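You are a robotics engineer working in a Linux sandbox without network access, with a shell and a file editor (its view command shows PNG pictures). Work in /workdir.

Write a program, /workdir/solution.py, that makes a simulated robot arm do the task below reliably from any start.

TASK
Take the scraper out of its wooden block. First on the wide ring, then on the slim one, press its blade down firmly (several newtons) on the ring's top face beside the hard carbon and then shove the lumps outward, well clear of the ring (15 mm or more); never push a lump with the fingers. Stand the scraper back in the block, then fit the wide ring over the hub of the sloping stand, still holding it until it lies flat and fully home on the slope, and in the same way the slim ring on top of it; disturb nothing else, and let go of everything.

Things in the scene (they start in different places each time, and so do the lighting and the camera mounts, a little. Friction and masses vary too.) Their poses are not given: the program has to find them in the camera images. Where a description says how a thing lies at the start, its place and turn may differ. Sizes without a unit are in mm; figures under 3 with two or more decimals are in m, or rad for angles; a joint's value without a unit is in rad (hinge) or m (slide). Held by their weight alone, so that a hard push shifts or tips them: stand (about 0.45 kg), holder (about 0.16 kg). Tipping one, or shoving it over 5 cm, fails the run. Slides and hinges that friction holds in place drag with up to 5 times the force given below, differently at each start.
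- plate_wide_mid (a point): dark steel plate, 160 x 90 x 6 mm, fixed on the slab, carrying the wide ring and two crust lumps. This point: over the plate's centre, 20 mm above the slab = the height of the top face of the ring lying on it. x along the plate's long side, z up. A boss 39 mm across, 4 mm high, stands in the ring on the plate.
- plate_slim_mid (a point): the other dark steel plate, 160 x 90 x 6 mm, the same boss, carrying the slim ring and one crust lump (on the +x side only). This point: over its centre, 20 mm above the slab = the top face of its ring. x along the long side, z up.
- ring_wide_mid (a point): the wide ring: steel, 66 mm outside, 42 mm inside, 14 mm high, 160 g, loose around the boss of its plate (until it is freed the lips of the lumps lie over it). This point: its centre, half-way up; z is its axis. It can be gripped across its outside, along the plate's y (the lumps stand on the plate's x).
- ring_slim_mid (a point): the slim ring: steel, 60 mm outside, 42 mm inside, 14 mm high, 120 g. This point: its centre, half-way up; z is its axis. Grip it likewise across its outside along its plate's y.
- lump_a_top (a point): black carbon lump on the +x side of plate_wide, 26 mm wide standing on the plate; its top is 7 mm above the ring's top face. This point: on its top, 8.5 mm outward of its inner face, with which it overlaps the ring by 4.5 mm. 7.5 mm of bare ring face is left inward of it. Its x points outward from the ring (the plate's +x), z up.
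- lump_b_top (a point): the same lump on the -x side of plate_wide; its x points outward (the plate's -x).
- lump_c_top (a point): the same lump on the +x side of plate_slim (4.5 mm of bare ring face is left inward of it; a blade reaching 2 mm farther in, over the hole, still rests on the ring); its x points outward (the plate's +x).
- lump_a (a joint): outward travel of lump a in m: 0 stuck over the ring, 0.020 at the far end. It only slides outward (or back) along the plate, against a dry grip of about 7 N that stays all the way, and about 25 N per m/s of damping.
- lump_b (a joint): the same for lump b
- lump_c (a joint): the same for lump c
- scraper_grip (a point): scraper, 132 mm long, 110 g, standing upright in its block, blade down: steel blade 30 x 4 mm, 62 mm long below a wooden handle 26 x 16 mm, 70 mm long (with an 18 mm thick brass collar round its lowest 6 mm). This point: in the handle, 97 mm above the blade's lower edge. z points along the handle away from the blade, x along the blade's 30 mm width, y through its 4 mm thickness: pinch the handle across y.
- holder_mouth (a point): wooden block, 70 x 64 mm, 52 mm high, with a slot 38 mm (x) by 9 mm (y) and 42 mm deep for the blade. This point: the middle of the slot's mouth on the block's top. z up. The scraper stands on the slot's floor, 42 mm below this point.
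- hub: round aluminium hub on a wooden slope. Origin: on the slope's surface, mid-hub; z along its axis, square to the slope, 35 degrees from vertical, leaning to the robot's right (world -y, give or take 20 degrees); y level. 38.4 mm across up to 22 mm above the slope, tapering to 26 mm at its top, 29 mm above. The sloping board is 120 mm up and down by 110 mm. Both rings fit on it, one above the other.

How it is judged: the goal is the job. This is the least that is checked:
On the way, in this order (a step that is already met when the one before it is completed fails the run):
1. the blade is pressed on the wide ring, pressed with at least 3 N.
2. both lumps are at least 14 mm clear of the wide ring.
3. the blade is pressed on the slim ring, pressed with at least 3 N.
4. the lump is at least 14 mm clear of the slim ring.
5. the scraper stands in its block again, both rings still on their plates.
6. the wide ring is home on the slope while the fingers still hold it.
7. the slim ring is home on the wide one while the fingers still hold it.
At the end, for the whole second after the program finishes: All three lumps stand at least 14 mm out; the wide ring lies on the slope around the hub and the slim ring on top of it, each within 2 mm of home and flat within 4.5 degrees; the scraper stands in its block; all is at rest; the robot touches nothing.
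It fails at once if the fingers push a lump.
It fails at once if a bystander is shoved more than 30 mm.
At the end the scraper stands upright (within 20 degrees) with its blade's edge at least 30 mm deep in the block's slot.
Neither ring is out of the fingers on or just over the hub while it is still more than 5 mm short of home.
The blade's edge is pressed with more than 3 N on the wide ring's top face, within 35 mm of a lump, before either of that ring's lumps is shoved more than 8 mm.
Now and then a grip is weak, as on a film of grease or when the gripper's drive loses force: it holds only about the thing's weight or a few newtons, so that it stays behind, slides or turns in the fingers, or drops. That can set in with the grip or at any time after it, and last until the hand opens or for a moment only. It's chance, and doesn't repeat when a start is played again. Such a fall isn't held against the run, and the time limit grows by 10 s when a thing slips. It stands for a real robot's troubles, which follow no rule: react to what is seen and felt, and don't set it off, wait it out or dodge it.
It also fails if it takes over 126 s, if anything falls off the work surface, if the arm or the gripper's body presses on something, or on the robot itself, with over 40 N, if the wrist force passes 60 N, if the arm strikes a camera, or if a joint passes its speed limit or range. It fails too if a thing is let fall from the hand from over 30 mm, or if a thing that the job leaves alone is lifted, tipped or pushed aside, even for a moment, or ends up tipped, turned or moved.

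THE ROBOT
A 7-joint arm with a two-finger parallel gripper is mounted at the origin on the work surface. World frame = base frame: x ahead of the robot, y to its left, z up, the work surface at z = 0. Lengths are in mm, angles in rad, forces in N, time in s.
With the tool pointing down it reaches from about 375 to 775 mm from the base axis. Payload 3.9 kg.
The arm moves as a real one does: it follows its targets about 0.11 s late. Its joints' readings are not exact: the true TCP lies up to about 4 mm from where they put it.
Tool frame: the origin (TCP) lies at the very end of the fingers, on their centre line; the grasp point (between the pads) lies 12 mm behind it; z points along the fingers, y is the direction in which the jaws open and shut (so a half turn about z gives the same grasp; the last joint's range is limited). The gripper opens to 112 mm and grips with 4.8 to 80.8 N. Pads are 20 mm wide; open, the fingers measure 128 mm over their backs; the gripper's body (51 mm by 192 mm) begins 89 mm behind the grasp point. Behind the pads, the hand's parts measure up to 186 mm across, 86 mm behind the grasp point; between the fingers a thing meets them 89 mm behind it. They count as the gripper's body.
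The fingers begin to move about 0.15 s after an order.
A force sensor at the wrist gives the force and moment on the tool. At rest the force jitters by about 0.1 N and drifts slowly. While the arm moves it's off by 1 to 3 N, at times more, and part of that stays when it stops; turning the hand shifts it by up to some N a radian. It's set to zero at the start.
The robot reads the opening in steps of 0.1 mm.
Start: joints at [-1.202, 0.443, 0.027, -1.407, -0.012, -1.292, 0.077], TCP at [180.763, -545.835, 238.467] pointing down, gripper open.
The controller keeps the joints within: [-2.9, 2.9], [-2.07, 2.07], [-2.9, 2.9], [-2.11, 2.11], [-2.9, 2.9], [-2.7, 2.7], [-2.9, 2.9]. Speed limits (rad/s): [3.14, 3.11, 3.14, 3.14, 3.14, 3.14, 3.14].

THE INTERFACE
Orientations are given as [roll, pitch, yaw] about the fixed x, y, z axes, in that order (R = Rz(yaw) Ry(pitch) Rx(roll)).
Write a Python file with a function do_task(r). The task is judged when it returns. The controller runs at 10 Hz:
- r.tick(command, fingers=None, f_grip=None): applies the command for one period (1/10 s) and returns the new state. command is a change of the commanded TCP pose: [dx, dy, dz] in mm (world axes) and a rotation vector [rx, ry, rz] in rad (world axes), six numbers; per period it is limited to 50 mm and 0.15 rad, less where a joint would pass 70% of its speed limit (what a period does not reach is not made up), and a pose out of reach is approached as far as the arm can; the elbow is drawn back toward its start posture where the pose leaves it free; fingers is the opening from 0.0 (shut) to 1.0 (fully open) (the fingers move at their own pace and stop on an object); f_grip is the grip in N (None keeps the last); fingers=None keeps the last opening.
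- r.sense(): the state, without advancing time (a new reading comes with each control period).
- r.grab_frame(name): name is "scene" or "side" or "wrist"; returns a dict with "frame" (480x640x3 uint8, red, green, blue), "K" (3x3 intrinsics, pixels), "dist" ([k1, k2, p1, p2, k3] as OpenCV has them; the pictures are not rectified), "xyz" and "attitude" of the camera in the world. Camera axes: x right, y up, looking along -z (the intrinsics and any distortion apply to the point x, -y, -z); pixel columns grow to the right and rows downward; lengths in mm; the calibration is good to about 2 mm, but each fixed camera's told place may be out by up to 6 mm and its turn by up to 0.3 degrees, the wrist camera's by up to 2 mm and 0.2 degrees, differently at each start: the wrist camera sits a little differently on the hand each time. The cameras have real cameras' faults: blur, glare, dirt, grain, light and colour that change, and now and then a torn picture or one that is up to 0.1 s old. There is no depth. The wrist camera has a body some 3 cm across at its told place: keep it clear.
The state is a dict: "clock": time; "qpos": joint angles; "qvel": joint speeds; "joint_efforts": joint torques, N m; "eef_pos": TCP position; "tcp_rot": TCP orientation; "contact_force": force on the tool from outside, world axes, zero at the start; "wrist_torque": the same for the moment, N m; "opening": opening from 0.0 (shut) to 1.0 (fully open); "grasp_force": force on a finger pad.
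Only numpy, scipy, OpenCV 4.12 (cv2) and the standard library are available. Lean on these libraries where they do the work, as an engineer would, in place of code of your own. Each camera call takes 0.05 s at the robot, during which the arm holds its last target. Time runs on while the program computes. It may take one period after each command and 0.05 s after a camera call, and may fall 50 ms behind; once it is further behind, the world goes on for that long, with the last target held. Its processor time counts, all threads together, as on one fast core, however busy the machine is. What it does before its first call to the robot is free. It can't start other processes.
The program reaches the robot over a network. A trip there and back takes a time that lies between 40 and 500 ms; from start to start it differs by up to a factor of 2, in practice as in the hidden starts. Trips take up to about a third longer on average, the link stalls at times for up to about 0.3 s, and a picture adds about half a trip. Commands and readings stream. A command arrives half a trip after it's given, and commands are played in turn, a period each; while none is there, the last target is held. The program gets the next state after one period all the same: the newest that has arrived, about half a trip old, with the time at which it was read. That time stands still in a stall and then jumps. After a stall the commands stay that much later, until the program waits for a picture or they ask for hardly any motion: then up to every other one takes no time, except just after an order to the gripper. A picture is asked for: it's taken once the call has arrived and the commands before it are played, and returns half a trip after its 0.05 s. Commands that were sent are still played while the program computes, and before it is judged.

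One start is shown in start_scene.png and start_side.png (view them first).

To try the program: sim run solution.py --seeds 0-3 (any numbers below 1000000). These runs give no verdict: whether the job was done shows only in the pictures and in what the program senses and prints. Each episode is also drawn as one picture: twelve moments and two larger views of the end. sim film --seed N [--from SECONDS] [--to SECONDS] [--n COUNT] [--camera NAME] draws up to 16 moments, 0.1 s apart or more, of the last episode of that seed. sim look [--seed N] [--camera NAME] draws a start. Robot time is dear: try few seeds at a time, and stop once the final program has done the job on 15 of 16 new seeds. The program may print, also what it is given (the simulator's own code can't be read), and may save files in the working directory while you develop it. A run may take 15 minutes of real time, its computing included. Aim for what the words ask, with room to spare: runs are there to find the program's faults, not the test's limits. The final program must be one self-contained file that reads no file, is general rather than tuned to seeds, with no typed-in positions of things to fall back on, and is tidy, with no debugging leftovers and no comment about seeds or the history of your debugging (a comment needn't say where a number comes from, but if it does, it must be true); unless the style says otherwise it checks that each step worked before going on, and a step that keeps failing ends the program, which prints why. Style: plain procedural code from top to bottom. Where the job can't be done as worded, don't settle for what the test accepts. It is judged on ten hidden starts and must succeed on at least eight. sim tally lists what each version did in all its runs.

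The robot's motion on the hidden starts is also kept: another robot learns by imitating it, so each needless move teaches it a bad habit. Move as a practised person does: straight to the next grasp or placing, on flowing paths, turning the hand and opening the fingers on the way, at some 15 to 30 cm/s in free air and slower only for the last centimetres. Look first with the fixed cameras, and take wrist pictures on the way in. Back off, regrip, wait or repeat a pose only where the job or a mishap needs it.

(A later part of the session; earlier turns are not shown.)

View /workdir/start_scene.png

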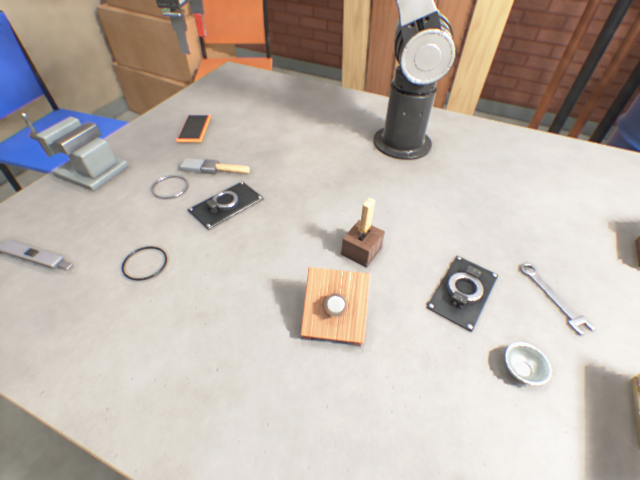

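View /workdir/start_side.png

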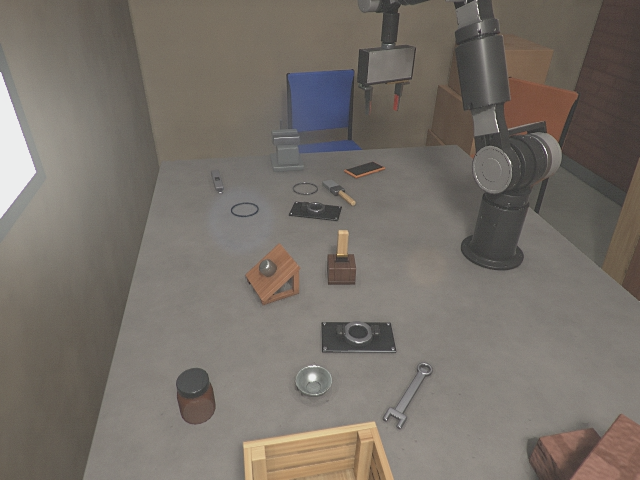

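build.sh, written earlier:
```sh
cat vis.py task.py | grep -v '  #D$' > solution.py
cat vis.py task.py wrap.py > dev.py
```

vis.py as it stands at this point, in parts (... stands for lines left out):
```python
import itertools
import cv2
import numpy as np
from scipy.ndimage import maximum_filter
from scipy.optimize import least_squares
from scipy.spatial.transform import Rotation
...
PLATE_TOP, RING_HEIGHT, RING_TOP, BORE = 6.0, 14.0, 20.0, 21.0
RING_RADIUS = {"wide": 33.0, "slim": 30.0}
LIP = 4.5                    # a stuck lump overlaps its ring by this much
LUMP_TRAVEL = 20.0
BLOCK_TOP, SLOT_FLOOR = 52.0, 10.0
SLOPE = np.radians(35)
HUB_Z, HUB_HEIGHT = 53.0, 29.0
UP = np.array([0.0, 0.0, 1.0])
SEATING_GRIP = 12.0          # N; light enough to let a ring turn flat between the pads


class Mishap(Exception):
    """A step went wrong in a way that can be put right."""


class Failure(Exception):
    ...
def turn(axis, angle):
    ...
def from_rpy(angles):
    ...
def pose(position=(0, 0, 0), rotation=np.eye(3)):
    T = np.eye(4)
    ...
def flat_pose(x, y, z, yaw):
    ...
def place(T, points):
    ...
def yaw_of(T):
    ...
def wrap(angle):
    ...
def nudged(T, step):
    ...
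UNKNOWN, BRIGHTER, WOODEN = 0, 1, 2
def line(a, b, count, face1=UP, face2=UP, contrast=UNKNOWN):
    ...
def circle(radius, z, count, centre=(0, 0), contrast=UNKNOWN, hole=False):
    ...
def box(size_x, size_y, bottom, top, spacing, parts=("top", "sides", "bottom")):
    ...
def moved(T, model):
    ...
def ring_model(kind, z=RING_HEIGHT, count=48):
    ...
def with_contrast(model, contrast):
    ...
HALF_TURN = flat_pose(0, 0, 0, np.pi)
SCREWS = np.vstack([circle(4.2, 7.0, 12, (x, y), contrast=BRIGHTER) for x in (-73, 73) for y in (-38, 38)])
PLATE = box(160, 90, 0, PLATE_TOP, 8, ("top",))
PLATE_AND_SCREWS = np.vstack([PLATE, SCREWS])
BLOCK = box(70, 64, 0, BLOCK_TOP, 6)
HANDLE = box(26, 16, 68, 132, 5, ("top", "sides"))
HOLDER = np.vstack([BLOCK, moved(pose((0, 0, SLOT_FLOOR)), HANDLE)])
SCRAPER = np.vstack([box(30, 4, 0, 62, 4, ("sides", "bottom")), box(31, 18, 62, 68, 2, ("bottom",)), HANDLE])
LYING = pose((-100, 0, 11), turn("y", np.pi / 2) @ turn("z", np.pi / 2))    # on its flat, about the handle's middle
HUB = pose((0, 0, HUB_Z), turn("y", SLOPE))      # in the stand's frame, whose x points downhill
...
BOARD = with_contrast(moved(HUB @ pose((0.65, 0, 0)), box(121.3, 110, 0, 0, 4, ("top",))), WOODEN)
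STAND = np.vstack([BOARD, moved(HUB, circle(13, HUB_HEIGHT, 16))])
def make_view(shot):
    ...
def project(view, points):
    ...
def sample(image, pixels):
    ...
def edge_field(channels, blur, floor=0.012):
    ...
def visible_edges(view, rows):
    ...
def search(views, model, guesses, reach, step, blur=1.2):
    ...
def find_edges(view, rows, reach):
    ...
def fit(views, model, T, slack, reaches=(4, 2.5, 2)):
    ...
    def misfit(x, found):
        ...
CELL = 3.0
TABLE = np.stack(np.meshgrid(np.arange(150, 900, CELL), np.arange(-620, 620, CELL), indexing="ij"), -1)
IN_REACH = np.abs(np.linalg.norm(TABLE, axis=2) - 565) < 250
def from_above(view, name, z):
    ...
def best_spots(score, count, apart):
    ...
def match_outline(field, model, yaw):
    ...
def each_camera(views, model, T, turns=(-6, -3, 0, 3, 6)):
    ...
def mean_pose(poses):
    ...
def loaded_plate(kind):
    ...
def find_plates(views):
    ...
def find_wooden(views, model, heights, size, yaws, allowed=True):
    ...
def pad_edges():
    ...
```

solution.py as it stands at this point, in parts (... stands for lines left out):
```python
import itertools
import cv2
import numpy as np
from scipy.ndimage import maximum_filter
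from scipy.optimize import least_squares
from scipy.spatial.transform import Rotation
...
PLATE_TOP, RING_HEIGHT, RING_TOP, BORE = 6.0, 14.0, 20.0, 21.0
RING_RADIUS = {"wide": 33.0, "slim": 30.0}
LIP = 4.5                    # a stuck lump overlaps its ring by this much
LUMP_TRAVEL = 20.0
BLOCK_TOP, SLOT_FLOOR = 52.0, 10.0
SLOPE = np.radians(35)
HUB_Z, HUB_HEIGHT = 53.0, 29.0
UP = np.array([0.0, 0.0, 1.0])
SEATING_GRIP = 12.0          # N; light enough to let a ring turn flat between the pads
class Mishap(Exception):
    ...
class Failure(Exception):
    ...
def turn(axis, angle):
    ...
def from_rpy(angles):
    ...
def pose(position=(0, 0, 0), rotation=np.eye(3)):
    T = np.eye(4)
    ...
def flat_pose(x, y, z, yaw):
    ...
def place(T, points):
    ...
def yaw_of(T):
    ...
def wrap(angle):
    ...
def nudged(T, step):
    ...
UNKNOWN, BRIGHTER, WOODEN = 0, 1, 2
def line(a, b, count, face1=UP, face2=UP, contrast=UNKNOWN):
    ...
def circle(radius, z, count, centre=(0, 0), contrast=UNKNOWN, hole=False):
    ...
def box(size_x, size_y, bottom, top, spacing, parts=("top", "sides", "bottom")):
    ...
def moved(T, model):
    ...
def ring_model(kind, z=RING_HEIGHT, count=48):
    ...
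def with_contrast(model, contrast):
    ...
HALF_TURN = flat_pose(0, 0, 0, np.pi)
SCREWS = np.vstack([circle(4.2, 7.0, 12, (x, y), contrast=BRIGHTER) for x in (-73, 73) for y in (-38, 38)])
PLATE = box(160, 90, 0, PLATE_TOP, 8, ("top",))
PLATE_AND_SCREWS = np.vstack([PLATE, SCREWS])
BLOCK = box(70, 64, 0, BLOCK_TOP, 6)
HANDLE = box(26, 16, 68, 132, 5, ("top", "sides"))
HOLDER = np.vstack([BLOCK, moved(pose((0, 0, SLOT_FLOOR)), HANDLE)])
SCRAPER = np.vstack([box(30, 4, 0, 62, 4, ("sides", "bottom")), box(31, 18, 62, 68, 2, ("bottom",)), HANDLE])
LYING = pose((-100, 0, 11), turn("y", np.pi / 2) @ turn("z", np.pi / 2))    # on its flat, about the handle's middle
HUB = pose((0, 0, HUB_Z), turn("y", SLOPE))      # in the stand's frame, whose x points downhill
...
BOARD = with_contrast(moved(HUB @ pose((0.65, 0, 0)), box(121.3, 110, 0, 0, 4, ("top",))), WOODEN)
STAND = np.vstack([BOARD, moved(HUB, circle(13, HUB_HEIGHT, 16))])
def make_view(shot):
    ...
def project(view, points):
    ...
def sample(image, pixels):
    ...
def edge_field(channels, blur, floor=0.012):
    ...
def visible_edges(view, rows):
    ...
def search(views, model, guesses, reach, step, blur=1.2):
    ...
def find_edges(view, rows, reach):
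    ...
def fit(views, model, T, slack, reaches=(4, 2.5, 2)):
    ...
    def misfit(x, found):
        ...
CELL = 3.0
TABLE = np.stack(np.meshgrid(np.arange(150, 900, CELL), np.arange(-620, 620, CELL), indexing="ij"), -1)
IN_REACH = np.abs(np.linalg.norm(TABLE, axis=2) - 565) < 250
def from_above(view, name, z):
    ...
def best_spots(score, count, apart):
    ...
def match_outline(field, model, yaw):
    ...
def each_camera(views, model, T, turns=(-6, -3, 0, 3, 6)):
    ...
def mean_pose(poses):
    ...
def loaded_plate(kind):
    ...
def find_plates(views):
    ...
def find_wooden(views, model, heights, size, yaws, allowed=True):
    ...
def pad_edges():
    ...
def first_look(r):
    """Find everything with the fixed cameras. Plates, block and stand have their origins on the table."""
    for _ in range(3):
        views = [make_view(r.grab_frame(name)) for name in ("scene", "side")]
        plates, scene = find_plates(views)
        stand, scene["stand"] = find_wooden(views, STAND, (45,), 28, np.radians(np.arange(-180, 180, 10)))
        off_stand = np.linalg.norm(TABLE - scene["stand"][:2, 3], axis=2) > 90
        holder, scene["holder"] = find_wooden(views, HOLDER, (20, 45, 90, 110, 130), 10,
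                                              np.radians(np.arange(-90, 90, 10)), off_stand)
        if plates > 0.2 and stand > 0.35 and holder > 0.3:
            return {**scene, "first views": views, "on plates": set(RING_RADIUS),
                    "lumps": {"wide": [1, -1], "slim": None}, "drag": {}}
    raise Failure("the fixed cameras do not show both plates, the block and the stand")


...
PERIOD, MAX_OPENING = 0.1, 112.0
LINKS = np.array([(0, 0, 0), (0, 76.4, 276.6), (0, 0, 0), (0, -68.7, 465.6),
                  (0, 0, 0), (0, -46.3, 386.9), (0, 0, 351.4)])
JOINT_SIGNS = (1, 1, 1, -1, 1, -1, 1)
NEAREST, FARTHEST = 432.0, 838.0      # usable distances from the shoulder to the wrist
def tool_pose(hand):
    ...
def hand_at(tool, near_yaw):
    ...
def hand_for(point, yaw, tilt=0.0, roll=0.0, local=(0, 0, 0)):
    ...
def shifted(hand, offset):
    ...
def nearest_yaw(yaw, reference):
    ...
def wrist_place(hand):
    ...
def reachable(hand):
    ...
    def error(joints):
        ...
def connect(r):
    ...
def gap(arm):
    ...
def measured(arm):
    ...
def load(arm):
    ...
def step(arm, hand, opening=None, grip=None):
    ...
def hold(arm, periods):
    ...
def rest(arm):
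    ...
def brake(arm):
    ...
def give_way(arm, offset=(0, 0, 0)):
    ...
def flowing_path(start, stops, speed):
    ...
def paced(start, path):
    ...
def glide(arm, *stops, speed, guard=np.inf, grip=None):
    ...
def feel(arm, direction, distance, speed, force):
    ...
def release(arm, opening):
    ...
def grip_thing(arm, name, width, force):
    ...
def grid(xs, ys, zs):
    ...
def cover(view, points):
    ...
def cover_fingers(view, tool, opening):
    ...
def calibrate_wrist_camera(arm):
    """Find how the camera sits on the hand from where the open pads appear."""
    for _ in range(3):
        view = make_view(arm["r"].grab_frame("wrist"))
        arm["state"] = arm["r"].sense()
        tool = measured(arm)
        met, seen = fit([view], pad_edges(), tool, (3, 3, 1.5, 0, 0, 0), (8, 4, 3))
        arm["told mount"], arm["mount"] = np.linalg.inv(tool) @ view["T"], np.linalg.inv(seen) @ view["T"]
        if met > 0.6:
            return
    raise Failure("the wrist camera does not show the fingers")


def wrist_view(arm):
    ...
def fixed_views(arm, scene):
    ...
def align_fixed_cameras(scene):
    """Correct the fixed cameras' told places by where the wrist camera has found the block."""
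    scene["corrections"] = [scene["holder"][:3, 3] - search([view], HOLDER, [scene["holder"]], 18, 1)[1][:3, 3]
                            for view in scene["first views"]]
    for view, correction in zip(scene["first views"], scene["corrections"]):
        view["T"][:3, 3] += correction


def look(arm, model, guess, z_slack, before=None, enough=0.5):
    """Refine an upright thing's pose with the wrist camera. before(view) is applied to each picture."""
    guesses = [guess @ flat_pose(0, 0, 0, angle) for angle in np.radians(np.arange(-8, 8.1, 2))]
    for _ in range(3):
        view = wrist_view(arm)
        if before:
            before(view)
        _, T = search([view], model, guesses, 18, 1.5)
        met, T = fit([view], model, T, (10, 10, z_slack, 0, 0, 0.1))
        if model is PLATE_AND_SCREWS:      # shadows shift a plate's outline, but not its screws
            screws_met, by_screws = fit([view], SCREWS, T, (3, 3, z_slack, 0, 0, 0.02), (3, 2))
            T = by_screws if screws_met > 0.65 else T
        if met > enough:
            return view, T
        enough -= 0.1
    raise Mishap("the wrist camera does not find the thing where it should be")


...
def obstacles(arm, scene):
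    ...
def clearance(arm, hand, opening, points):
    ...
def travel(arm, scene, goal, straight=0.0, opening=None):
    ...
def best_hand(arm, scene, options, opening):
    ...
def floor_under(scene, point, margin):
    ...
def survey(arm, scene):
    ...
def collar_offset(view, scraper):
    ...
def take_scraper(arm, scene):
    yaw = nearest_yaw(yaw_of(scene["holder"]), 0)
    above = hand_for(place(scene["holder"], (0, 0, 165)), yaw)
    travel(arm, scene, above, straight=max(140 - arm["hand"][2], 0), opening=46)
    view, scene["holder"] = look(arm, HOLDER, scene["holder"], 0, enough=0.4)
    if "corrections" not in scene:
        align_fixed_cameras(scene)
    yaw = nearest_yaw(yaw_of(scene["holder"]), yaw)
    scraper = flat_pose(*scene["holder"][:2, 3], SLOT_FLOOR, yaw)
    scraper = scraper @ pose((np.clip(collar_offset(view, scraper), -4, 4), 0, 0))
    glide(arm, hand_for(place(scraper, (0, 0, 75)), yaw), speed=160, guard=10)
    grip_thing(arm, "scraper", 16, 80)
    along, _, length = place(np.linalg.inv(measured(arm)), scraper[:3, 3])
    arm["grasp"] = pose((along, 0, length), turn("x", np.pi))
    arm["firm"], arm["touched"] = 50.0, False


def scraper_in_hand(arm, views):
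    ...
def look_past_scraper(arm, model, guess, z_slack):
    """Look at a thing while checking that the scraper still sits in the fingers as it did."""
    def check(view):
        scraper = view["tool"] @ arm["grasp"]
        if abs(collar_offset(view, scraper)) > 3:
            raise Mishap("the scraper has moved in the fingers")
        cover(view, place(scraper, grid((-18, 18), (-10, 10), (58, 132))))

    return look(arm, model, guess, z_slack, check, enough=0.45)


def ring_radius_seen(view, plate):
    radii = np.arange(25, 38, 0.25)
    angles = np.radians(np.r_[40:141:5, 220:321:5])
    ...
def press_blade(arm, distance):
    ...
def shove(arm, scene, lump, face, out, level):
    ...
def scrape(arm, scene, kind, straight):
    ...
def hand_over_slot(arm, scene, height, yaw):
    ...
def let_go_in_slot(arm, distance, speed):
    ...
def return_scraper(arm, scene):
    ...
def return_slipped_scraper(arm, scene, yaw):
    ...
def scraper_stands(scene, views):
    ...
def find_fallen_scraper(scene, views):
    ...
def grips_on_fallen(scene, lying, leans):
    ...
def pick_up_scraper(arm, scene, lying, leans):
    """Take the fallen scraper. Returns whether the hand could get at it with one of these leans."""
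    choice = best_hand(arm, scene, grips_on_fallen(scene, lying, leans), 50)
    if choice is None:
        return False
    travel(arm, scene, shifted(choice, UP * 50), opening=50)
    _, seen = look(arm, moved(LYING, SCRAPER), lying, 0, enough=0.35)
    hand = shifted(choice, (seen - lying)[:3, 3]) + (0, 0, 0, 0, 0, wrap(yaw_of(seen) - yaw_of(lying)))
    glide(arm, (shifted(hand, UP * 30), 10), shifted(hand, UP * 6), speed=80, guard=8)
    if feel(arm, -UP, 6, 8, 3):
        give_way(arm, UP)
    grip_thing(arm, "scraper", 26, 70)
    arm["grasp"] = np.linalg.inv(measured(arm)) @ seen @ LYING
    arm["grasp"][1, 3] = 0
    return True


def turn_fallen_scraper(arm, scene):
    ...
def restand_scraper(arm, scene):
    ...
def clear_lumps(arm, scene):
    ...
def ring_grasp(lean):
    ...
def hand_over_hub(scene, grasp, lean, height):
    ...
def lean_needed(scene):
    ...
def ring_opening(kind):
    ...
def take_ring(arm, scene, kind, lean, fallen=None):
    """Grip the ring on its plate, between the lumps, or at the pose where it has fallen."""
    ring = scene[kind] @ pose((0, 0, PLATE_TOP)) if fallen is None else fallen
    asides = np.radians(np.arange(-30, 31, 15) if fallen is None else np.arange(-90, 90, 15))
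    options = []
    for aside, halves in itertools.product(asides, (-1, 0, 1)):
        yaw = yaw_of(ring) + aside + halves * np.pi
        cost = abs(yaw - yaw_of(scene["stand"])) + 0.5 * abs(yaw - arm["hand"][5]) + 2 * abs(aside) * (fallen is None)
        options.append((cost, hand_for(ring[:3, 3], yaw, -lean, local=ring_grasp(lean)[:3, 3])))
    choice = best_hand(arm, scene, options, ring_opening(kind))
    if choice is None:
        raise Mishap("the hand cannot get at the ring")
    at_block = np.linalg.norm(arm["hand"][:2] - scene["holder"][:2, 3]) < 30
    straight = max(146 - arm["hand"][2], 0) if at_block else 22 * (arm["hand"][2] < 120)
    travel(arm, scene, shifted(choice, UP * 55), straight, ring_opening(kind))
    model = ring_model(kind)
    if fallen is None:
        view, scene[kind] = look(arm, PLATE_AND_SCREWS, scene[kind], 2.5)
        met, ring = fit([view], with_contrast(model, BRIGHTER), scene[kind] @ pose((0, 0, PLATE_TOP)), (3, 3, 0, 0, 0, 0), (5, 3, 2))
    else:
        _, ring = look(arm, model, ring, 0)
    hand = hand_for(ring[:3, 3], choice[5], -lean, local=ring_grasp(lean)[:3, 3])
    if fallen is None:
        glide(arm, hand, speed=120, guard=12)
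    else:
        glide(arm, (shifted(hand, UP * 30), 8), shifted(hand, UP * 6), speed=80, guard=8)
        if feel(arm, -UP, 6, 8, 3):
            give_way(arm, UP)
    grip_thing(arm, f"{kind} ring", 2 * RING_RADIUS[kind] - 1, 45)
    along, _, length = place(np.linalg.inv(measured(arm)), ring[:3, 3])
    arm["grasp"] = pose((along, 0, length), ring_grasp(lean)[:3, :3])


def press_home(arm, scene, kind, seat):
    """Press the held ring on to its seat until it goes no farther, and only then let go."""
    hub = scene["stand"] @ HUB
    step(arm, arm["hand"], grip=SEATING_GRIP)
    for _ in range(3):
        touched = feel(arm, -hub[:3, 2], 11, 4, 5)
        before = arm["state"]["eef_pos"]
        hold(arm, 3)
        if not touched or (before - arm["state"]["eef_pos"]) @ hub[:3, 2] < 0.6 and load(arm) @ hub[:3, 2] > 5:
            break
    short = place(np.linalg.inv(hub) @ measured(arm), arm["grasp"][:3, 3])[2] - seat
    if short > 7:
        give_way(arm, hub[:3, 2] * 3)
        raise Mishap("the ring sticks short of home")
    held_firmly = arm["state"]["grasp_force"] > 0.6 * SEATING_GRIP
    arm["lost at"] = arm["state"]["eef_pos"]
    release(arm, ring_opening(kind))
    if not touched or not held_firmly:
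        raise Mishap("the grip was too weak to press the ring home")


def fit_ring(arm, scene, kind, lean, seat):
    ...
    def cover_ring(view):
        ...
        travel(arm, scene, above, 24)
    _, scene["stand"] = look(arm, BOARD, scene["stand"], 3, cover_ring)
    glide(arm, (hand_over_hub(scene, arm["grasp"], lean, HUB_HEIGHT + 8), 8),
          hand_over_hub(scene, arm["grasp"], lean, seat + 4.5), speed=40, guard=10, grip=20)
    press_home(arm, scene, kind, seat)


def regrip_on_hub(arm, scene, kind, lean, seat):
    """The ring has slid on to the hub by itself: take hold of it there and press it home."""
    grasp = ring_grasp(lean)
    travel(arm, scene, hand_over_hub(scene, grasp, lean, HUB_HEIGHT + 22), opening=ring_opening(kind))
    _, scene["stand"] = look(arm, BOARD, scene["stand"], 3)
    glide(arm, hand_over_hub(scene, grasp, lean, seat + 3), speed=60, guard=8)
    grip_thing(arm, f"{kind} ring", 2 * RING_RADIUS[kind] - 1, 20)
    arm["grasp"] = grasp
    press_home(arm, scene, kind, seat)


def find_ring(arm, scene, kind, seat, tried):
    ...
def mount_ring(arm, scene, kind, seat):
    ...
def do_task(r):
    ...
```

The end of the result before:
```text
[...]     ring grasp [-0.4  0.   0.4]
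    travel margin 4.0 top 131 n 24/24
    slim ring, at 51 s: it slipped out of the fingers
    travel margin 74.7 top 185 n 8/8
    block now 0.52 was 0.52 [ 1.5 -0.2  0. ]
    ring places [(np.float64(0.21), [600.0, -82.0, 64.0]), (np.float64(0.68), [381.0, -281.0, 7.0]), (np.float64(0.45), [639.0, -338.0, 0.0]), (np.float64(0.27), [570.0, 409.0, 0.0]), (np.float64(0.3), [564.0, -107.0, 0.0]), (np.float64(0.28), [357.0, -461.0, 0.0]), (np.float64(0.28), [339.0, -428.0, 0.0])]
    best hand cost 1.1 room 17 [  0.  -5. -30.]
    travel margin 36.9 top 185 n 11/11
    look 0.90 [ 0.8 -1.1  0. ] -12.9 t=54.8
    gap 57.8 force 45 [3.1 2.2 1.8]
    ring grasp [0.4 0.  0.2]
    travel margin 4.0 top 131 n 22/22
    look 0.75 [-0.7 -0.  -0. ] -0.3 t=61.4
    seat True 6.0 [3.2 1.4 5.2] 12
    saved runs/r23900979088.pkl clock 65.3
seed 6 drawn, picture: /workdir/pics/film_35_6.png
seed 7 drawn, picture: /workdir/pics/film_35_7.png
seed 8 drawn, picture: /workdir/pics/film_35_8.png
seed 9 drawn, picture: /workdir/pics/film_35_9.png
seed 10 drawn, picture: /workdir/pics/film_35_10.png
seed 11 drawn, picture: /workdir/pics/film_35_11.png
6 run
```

```bash
cd /workdir && cat > t12.py <<'E'
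exec(open('rep.py').read())
import time
def wall_foot(radius,count,hole):
    rows=circle(radius,0,count,hole=hole); out=rows[:,:3]/radius*(-1 if hole else 1)
    rows[:,6:9]=rows[:,9:12]=out; return rows
def ring_in_hand(view,kind,grasp):
    m=np.vstack([ring_model(kind),wall_foot(RING_RADIUS[kind],48,False),wall_foot(BORE,32,True)])
    m=moved(pose((0,0,-7)),m); mid=view['tool']@grasp@pose((0,0,7))
    guesses=[nudged(mid,(0,0,z,0,a,0)) for z in (-9,-6,-3,0,3) for a in np.radians(np.arange(-30,16,7.5))]
    s,T=search([view],m,guesses,9,1,0.6)
    met,T=fit([view],m,T,(3,2,3,0,.1,0),(3,2,2))
    D=np.linalg.inv(mid)@T
    return m,T,met,s,D
ims=[]
for path in sys.argv[1:]:
    log,pics,scene,arm,V=load_run(path);lean=lean_needed(scene);print(path,np.degrees(lean))
    for v in V[4:]:
        if 'fit_ring' in v['who']:
            k='wide' if v['gap']>62 else 'slim';t=time.time()
            m,T,met,s,D=ring_in_hand(v,k,ring_grasp(lean))
            print('  ',k,'%.2f %.2f'%(met,s),D[:3,3],'tilt %.1f'%np.degrees(np.arcsin(D[0,2])),'%.2fs'%(time.time()-t))
            ims.append(draw(v,[(m,T)],2,(200,190,180,200)))
mont(ims,5)
E
python t12.py runs/r23801044592.pkl runs/r23803908778.pkl runs/r23806750475.pkl runs/r23813274027.pkl runs/r23881883744.pkl runs/r23900979088.pkl runs/r23120376405.pkl runs/r23124433729.pkl runs/r23461761288.pkl
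```

View /workdir/m.png

```text
runs/r23801044592.pkl 10.0
   wide 0.66 0.73 [-0.6  -0.04 -5.03] tilt 1.3 0.03s
   wide 0.78 0.72 [ 4.77 -0.35 -6.89] tilt 1.4 0.03s
   wide 0.74 0.72 [ 4.45 -0.29 -7.61] tilt 3.0 0.03s
   wide 0.75 0.73 [ 4.54 -0.41 -7.2 ] tilt 3.2 0.03s
   wide 0.74 0.74 [ 4.44 -0.35 -7.51] tilt 3.4 0.03s
runs/r23803908778.pkl 5.0
   wide 0.61 0.72 [-0.89  0.01 -3.04] tilt 0.2 0.03s
   slim 0.63 0.69 [ 1.87 -0.48 -0.11] tilt 2.7 0.03s
runs/r23806750475.pkl 12.5
   wide 0.48 0.74 [-1.43 -0.54  1.52] tilt -3.4 0.03s
   slim 0.54 0.60 [-1.15 -0.95 -5.96] tilt 6.5 0.03s
runs/r23813274027.pkl 25.0
   wide 0.60 0.68 [ 0.19  0.17 -3.12] tilt -4.3 0.03s
   slim 0.53 0.58 [ 0.72 -0.04 -3.26] tilt -10.4 0.03s
runs/r23881883744.pkl 25.0
   wide 0.73 0.73 [-0.98 -0.32 -5.52] tilt -3.2 0.03s
   slim 0.62 0.63 [ 1.21 -0.65 -0.33] tilt -13.5 0.03s
runs/r23900979088.pkl 5.0
   wide 0.61 0.80 [ 0.05 -0.66 -0.58] tilt -2.8 0.03s
   slim 0.51 0.65 [-0.73 -0.25 -2.51] tilt -3.2 0.03s
runs/r23120376405.pkl 25.0
   wide 0.69 0.71 [ 3.61  0.14 -3.97] tilt -6.2 0.03s
   slim 0.58 0.69 [ 2.65 -0.62 -3.55] tilt 11.4 0.03s
runs/r23124433729.pkl 25.0
   wide 0.72 0.73 [ 4.82 -0.26 -2.63] tilt -3.7 0.03s
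   slim 0.48 0.64 [3.01 0.11 4.06] tilt 12.8 0.03s
runs/r23461761288.pkl 12.5
   wide 0.62 0.74 [ 1.13 -0.53 -3.39] tilt 0.8 0.03s
   slim 0.41 0.53 [ 5.62 -5.13  2.67] tilt -8.2 0.03s
```

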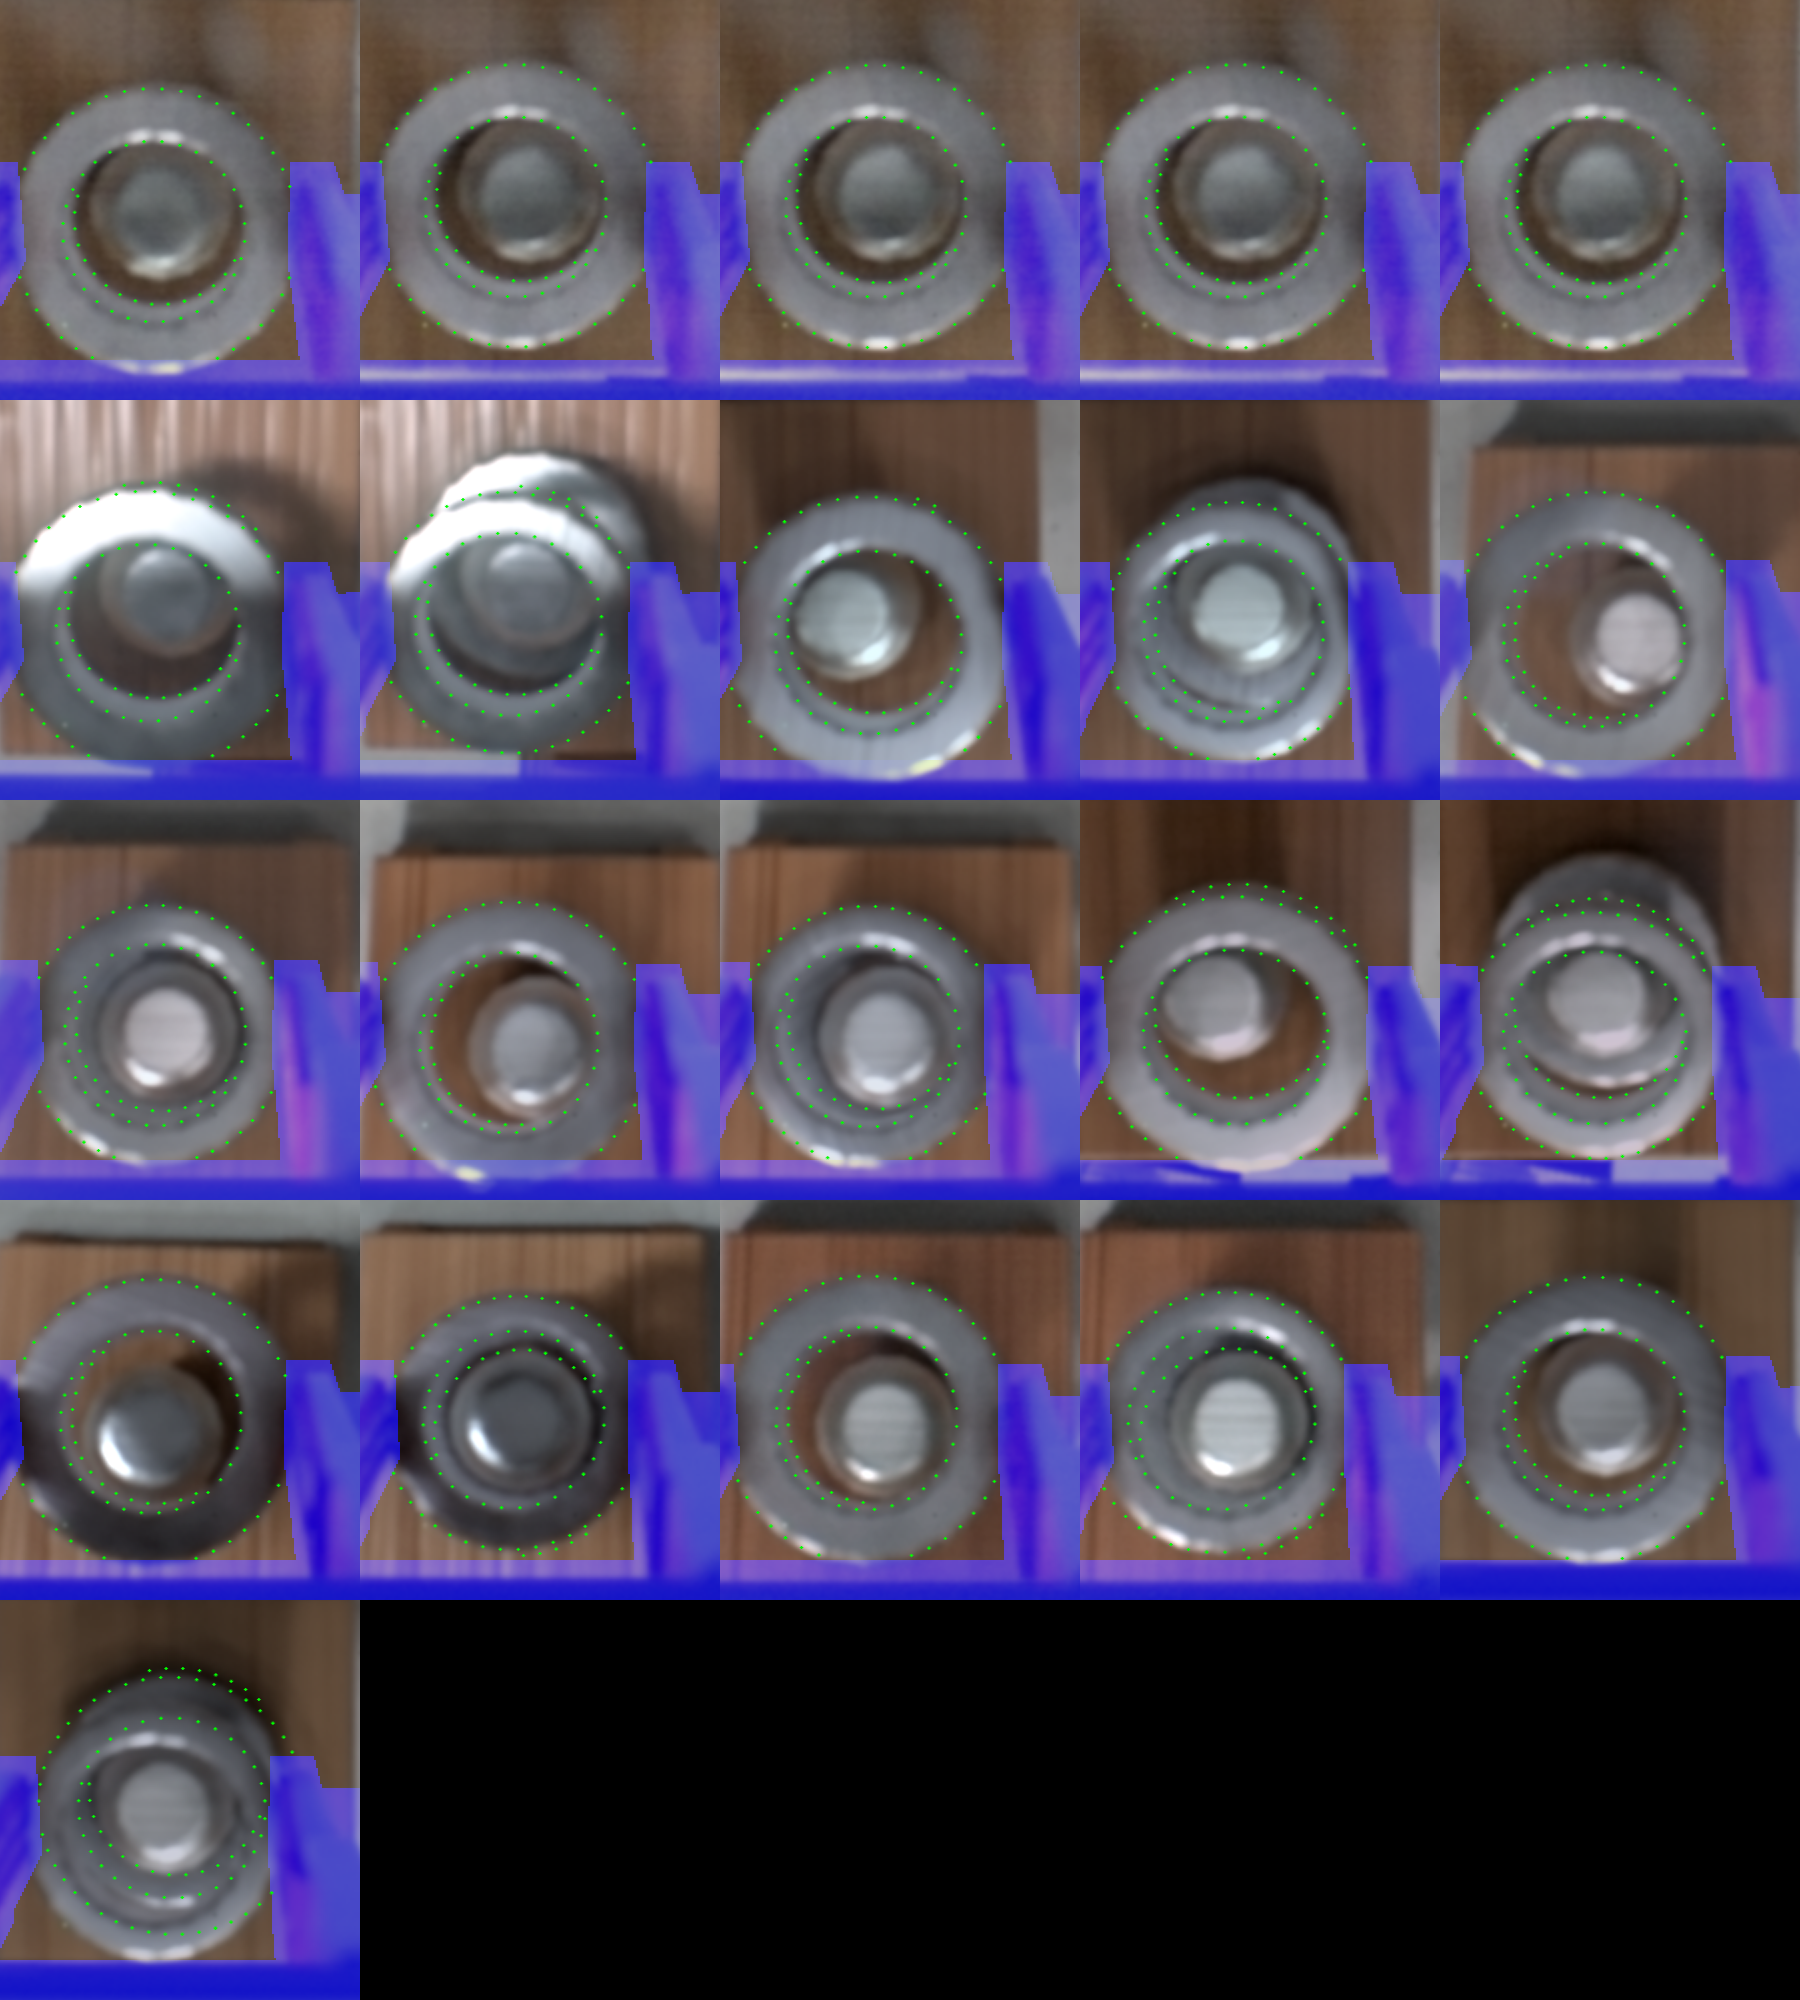

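```bash
cd /workdir && python - <<'E'
s=open('task.py').read()
a=s.index('def press_home'); b=s.index('def regrip_on_hub')
s=s[:a]+'''def short_of_home(arm, scene, seat):
    return place(np.linalg.inv(scene["stand"] @ HUB) @ measured(arm), arm["grasp"][:3, 3])[2] - seat


def press_home(arm, scene, kind, seat):
    """Press the held ring on to its seat until it goes no farther, and only then let go.
    The eased grip lets it turn flat between the pads."""
    axis = (scene["stand"] @ HUB)[:3, 2]
    step(arm, arm["hand"], grip=SEATING_GRIP)
    for _ in range(4):
        touched = feel(arm, -axis, short_of_home(arm, scene, seat) + 7, 5, 6)
        before = arm["state"]["eef_pos"]
        hold(arm, 3)
        if not touched or (before - arm["state"]["eef_pos"]) @ axis < 0.6 and load(arm) @ axis > 6:
            break
    print("seat", touched, "%.1f" % short_of_home(arm, scene, seat), load(arm).round(1), arm["state"]["grasp_force"].__round__(), "z %.1f" % arm["state"]["eef_pos"][2])  #D
    if short_of_home(arm, scene, seat) > NEAR_HOME:
        give_way(arm, axis * 3)
        raise Mishap("the ring sticks short of home")
    held_firmly = arm["state"]["grasp_force"] > 0.6 * SEATING_GRIP
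    arm["lost at"] = arm["state"]["eef_pos"]
    release(arm, ring_opening(kind))
    if not touched or not held_firmly:
        raise Mishap("the grip was too weak to press the ring home")


def check_ring_in_hand(arm, view, kind):
    """Note it if the ring has slid across the pads, and mask it out."""
    model, slides = ring_model(kind), np.arange(-9, 9.1, 1.5)
    scores = np.array([search([view], model, [view["tool"] @ arm["grasp"] @ pose((x, 0, 0))], 0.75, 0.75)[0] for x in slides])
    print("ring slide", slides[scores.argmax()], "%.2f" % (scores.max() - scores[np.abs(slides) < 2].max()))  #D
    if scores.max() > scores[np.abs(slides) < 2].max() + 0.12:
        arm["grasp"] = arm["grasp"] @ pose((slides[scores.argmax()], 0, 0))
    rims = np.vstack([circle(RING_RADIUS[kind] + 3, z, 24)[:, :3] for z in (0, RING_HEIGHT)])
    cover(view, place(view["tool"] @ arm["grasp"], rims))


def fit_ring(arm, scene, kind, lean, seat):
    """Carry the held ring to the hub and down it."""
    above = hand_over_hub(scene, arm["grasp"], lean, HUB_HEIGHT + 22)
    if np.linalg.norm(arm["hand"][:2] - scene["stand"][:2, 3]) < 45:
        glide(arm, above, speed=60)
    else:
        travel(arm, scene, above, 24)
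    _, scene["stand"] = look(arm, BOARD, scene["stand"], 3, lambda view: check_ring_in_hand(arm, view, kind))
    try:
        glide(arm, (hand_over_hub(scene, arm["grasp"], lean, HUB_HEIGHT + 8), 8),
              hand_over_hub(scene, arm["grasp"], lean, seat + 7), speed=40, guard=12, grip=20)
    except Mishap:
        if not arm["held"] or short_of_home(arm, scene, seat) > NEAR_HOME:
            raise
    press_home(arm, scene, kind, seat)


'''+s[b:]
s=s.replace('asides = np.radians(np.arange(-30, 31, 15) if fallen is None else np.arange(-90, 90, 15))','asides = np.radians(np.arange(-90, 90, 10))')
s=s.replace('''def look(arm, model, guess, z_slack, before=None, enough=0.5):''','''def look(arm, model, guess, z_slack, before=None):''')
s=s.replace('''        if met > enough:
            return view, T
        enough -= 0.1
''','''        if met > enough:
            return view, T
''').replace('''    for _ in range(3):
        view = wrist_view(arm)
        if before''','''    for enough in (0.35, 0.3, 0.25):
        view = wrist_view(arm)
        if before''').replace(', enough=0.4)',')').replace(', enough=0.45)',')').replace(', enough=0.35)',')')
open('task.py','w').write(s)
s=open('vis.py').read()
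s=s.replace('''SEATING_GRIP = 12.0 ''','''NEAR_HOME = 12.0             # a ring that has not gone over the hub stops at least this far from its seat
SEATING_GRIP = 12.0 ''')
open('vis.py','w').write(s)
E
grep -n "enough" task.py; sh build.sh
cat > t13.py <<'E'
exec(open('rep.py').read())
for path in sys.argv[1:]:
    log,pics,scene,arm,V=load_run(path);lean=lean_needed(scene);print(path,np.degrees(lean))
    for v in V[4:]:
        if 'fit_ring' in v['who']:
            kind='wide' if v['gap']>62 else 'slim';g=ring_grasp(lean)
            model, slides = ring_model(kind), np.arange(-9, 9.1, 1.5)
            sc=np.array([search([v], model, [v["tool"] @ g @ pose((x, 0, 0))], 0.75, 0.75)[0] for x in slides])
            print('  ',kind,slides[sc.argmax()],'%.2f'%(sc.max()-sc[abs(slides)<2].max()),sc)
E
python t13.py runs/r23801044592.pkl runs/r23803908778.pkl runs/r23806750475.pkl runs/r23813274027.pkl runs/r23881883744.pkl runs/r23900979088.pkl runs/r23461761288.pkl runs/r23586004070.pkl; python -c "
import pickle;d=pickle.load(open('starts/s0.pkl','rb'));print(type(d), d.keys() if isinstance(d,dict) else [type(x) for x in d])"
```

```text
304:    for enough in (0.35, 0.3, 0.25):
315:        if met > enough:
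runs/r23801044592.pkl 10.0
   wide 0.0 0.00 [0.12 0.13 0.15 0.22 0.36 0.55 0.61 0.6  0.49 0.37 0.27 0.21 0.17]
   wide 6.0 0.33 [0.16 0.22 0.21 0.16 0.14 0.11 0.14 0.22 0.35 0.52 0.55 0.53 0.41]
   wide 6.0 0.31 [0.14 0.22 0.21 0.15 0.15 0.14 0.19 0.25 0.38 0.54 0.56 0.53 0.41]
   wide 6.0 0.34 [0.14 0.23 0.22 0.16 0.17 0.15 0.2  0.24 0.38 0.55 0.58 0.54 0.41]
   wide 6.0 0.33 [0.14 0.23 0.24 0.16 0.15 0.15 0.19 0.25 0.4  0.55 0.57 0.54 0.42]
runs/r23803908778.pkl 5.0
   wide 0.0 0.00 [0.12 0.06 0.08 0.17 0.34 0.59 0.67 0.65 0.5  0.35 0.22 0.15 0.1 ]
   slim 1.5 0.00 [0.28 0.31 0.3  0.19 0.24 0.39 0.58 0.61 0.59 0.48 0.32 0.26 0.31]
runs/r23806750475.pkl 12.5
   wide -3.0 0.02 [0.21 0.29 0.42 0.63 0.72 0.7  0.65 0.53 0.41 0.27 0.17 0.19 0.26]
   slim -1.5 0.00 [0.29 0.33 0.32 0.38 0.51 0.59 0.57 0.52 0.44 0.41 0.43 0.45 0.43]
runs/r23813274027.pkl 25.0
   wide -1.5 0.00 [0.23 0.21 0.23 0.32 0.56 0.68 0.67 0.58 0.45 0.32 0.2  0.11 0.16]
   slim -1.5 0.00 [0.28 0.28 0.31 0.34 0.53 0.6  0.59 0.47 0.38 0.31 0.24 0.31 0.31]
runs/r23881883744.pkl 25.0
   wide -1.5 0.00 [0.2  0.25 0.36 0.52 0.6  0.63 0.58 0.51 0.39 0.25 0.16 0.22 0.29]
   slim 0.0 0.00 [0.33 0.32 0.35 0.36 0.51 0.6  0.62 0.6  0.51 0.41 0.32 0.33 0.31]
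runs/r23900979088.pkl 5.0
   wide 0.0 0.00 [0.15 0.15 0.19 0.3  0.52 0.72 0.77 0.76 0.61 0.53 0.33 0.24 0.18]
   slim 1.5 0.00 [0.29 0.3  0.24 0.25 0.4  0.57 0.61 0.61 0.47 0.45 0.35 0.41 0.45]
runs/r23461761288.pkl 12.5
   wide 0.0 0.00 [0.25 0.25 0.22 0.24 0.35 0.56 0.68 0.68 0.62 0.55 0.4  0.25 0.19]
   slim -3.0 0.01 [0.32 0.32 0.37 0.46 0.5  0.49 0.46 0.43 0.36 0.43 0.44 0.41 0.38]
runs/r23586004070.pkl 27.5
   wide 0.0 0.00 [0.3  0.3  0.25 0.39 0.56 0.67 0.69 0.65 0.52 0.44 0.36 0.24 0.21]
   slim -1.5 0.00 [0.3  0.39 0.42 0.5  0.65 0.67 0.67 0.64 0.53 0.43 0.36 0.35 0.34]
<class 'dict'> dict_keys(['scene', 'side', 'wrist', 's'])
```

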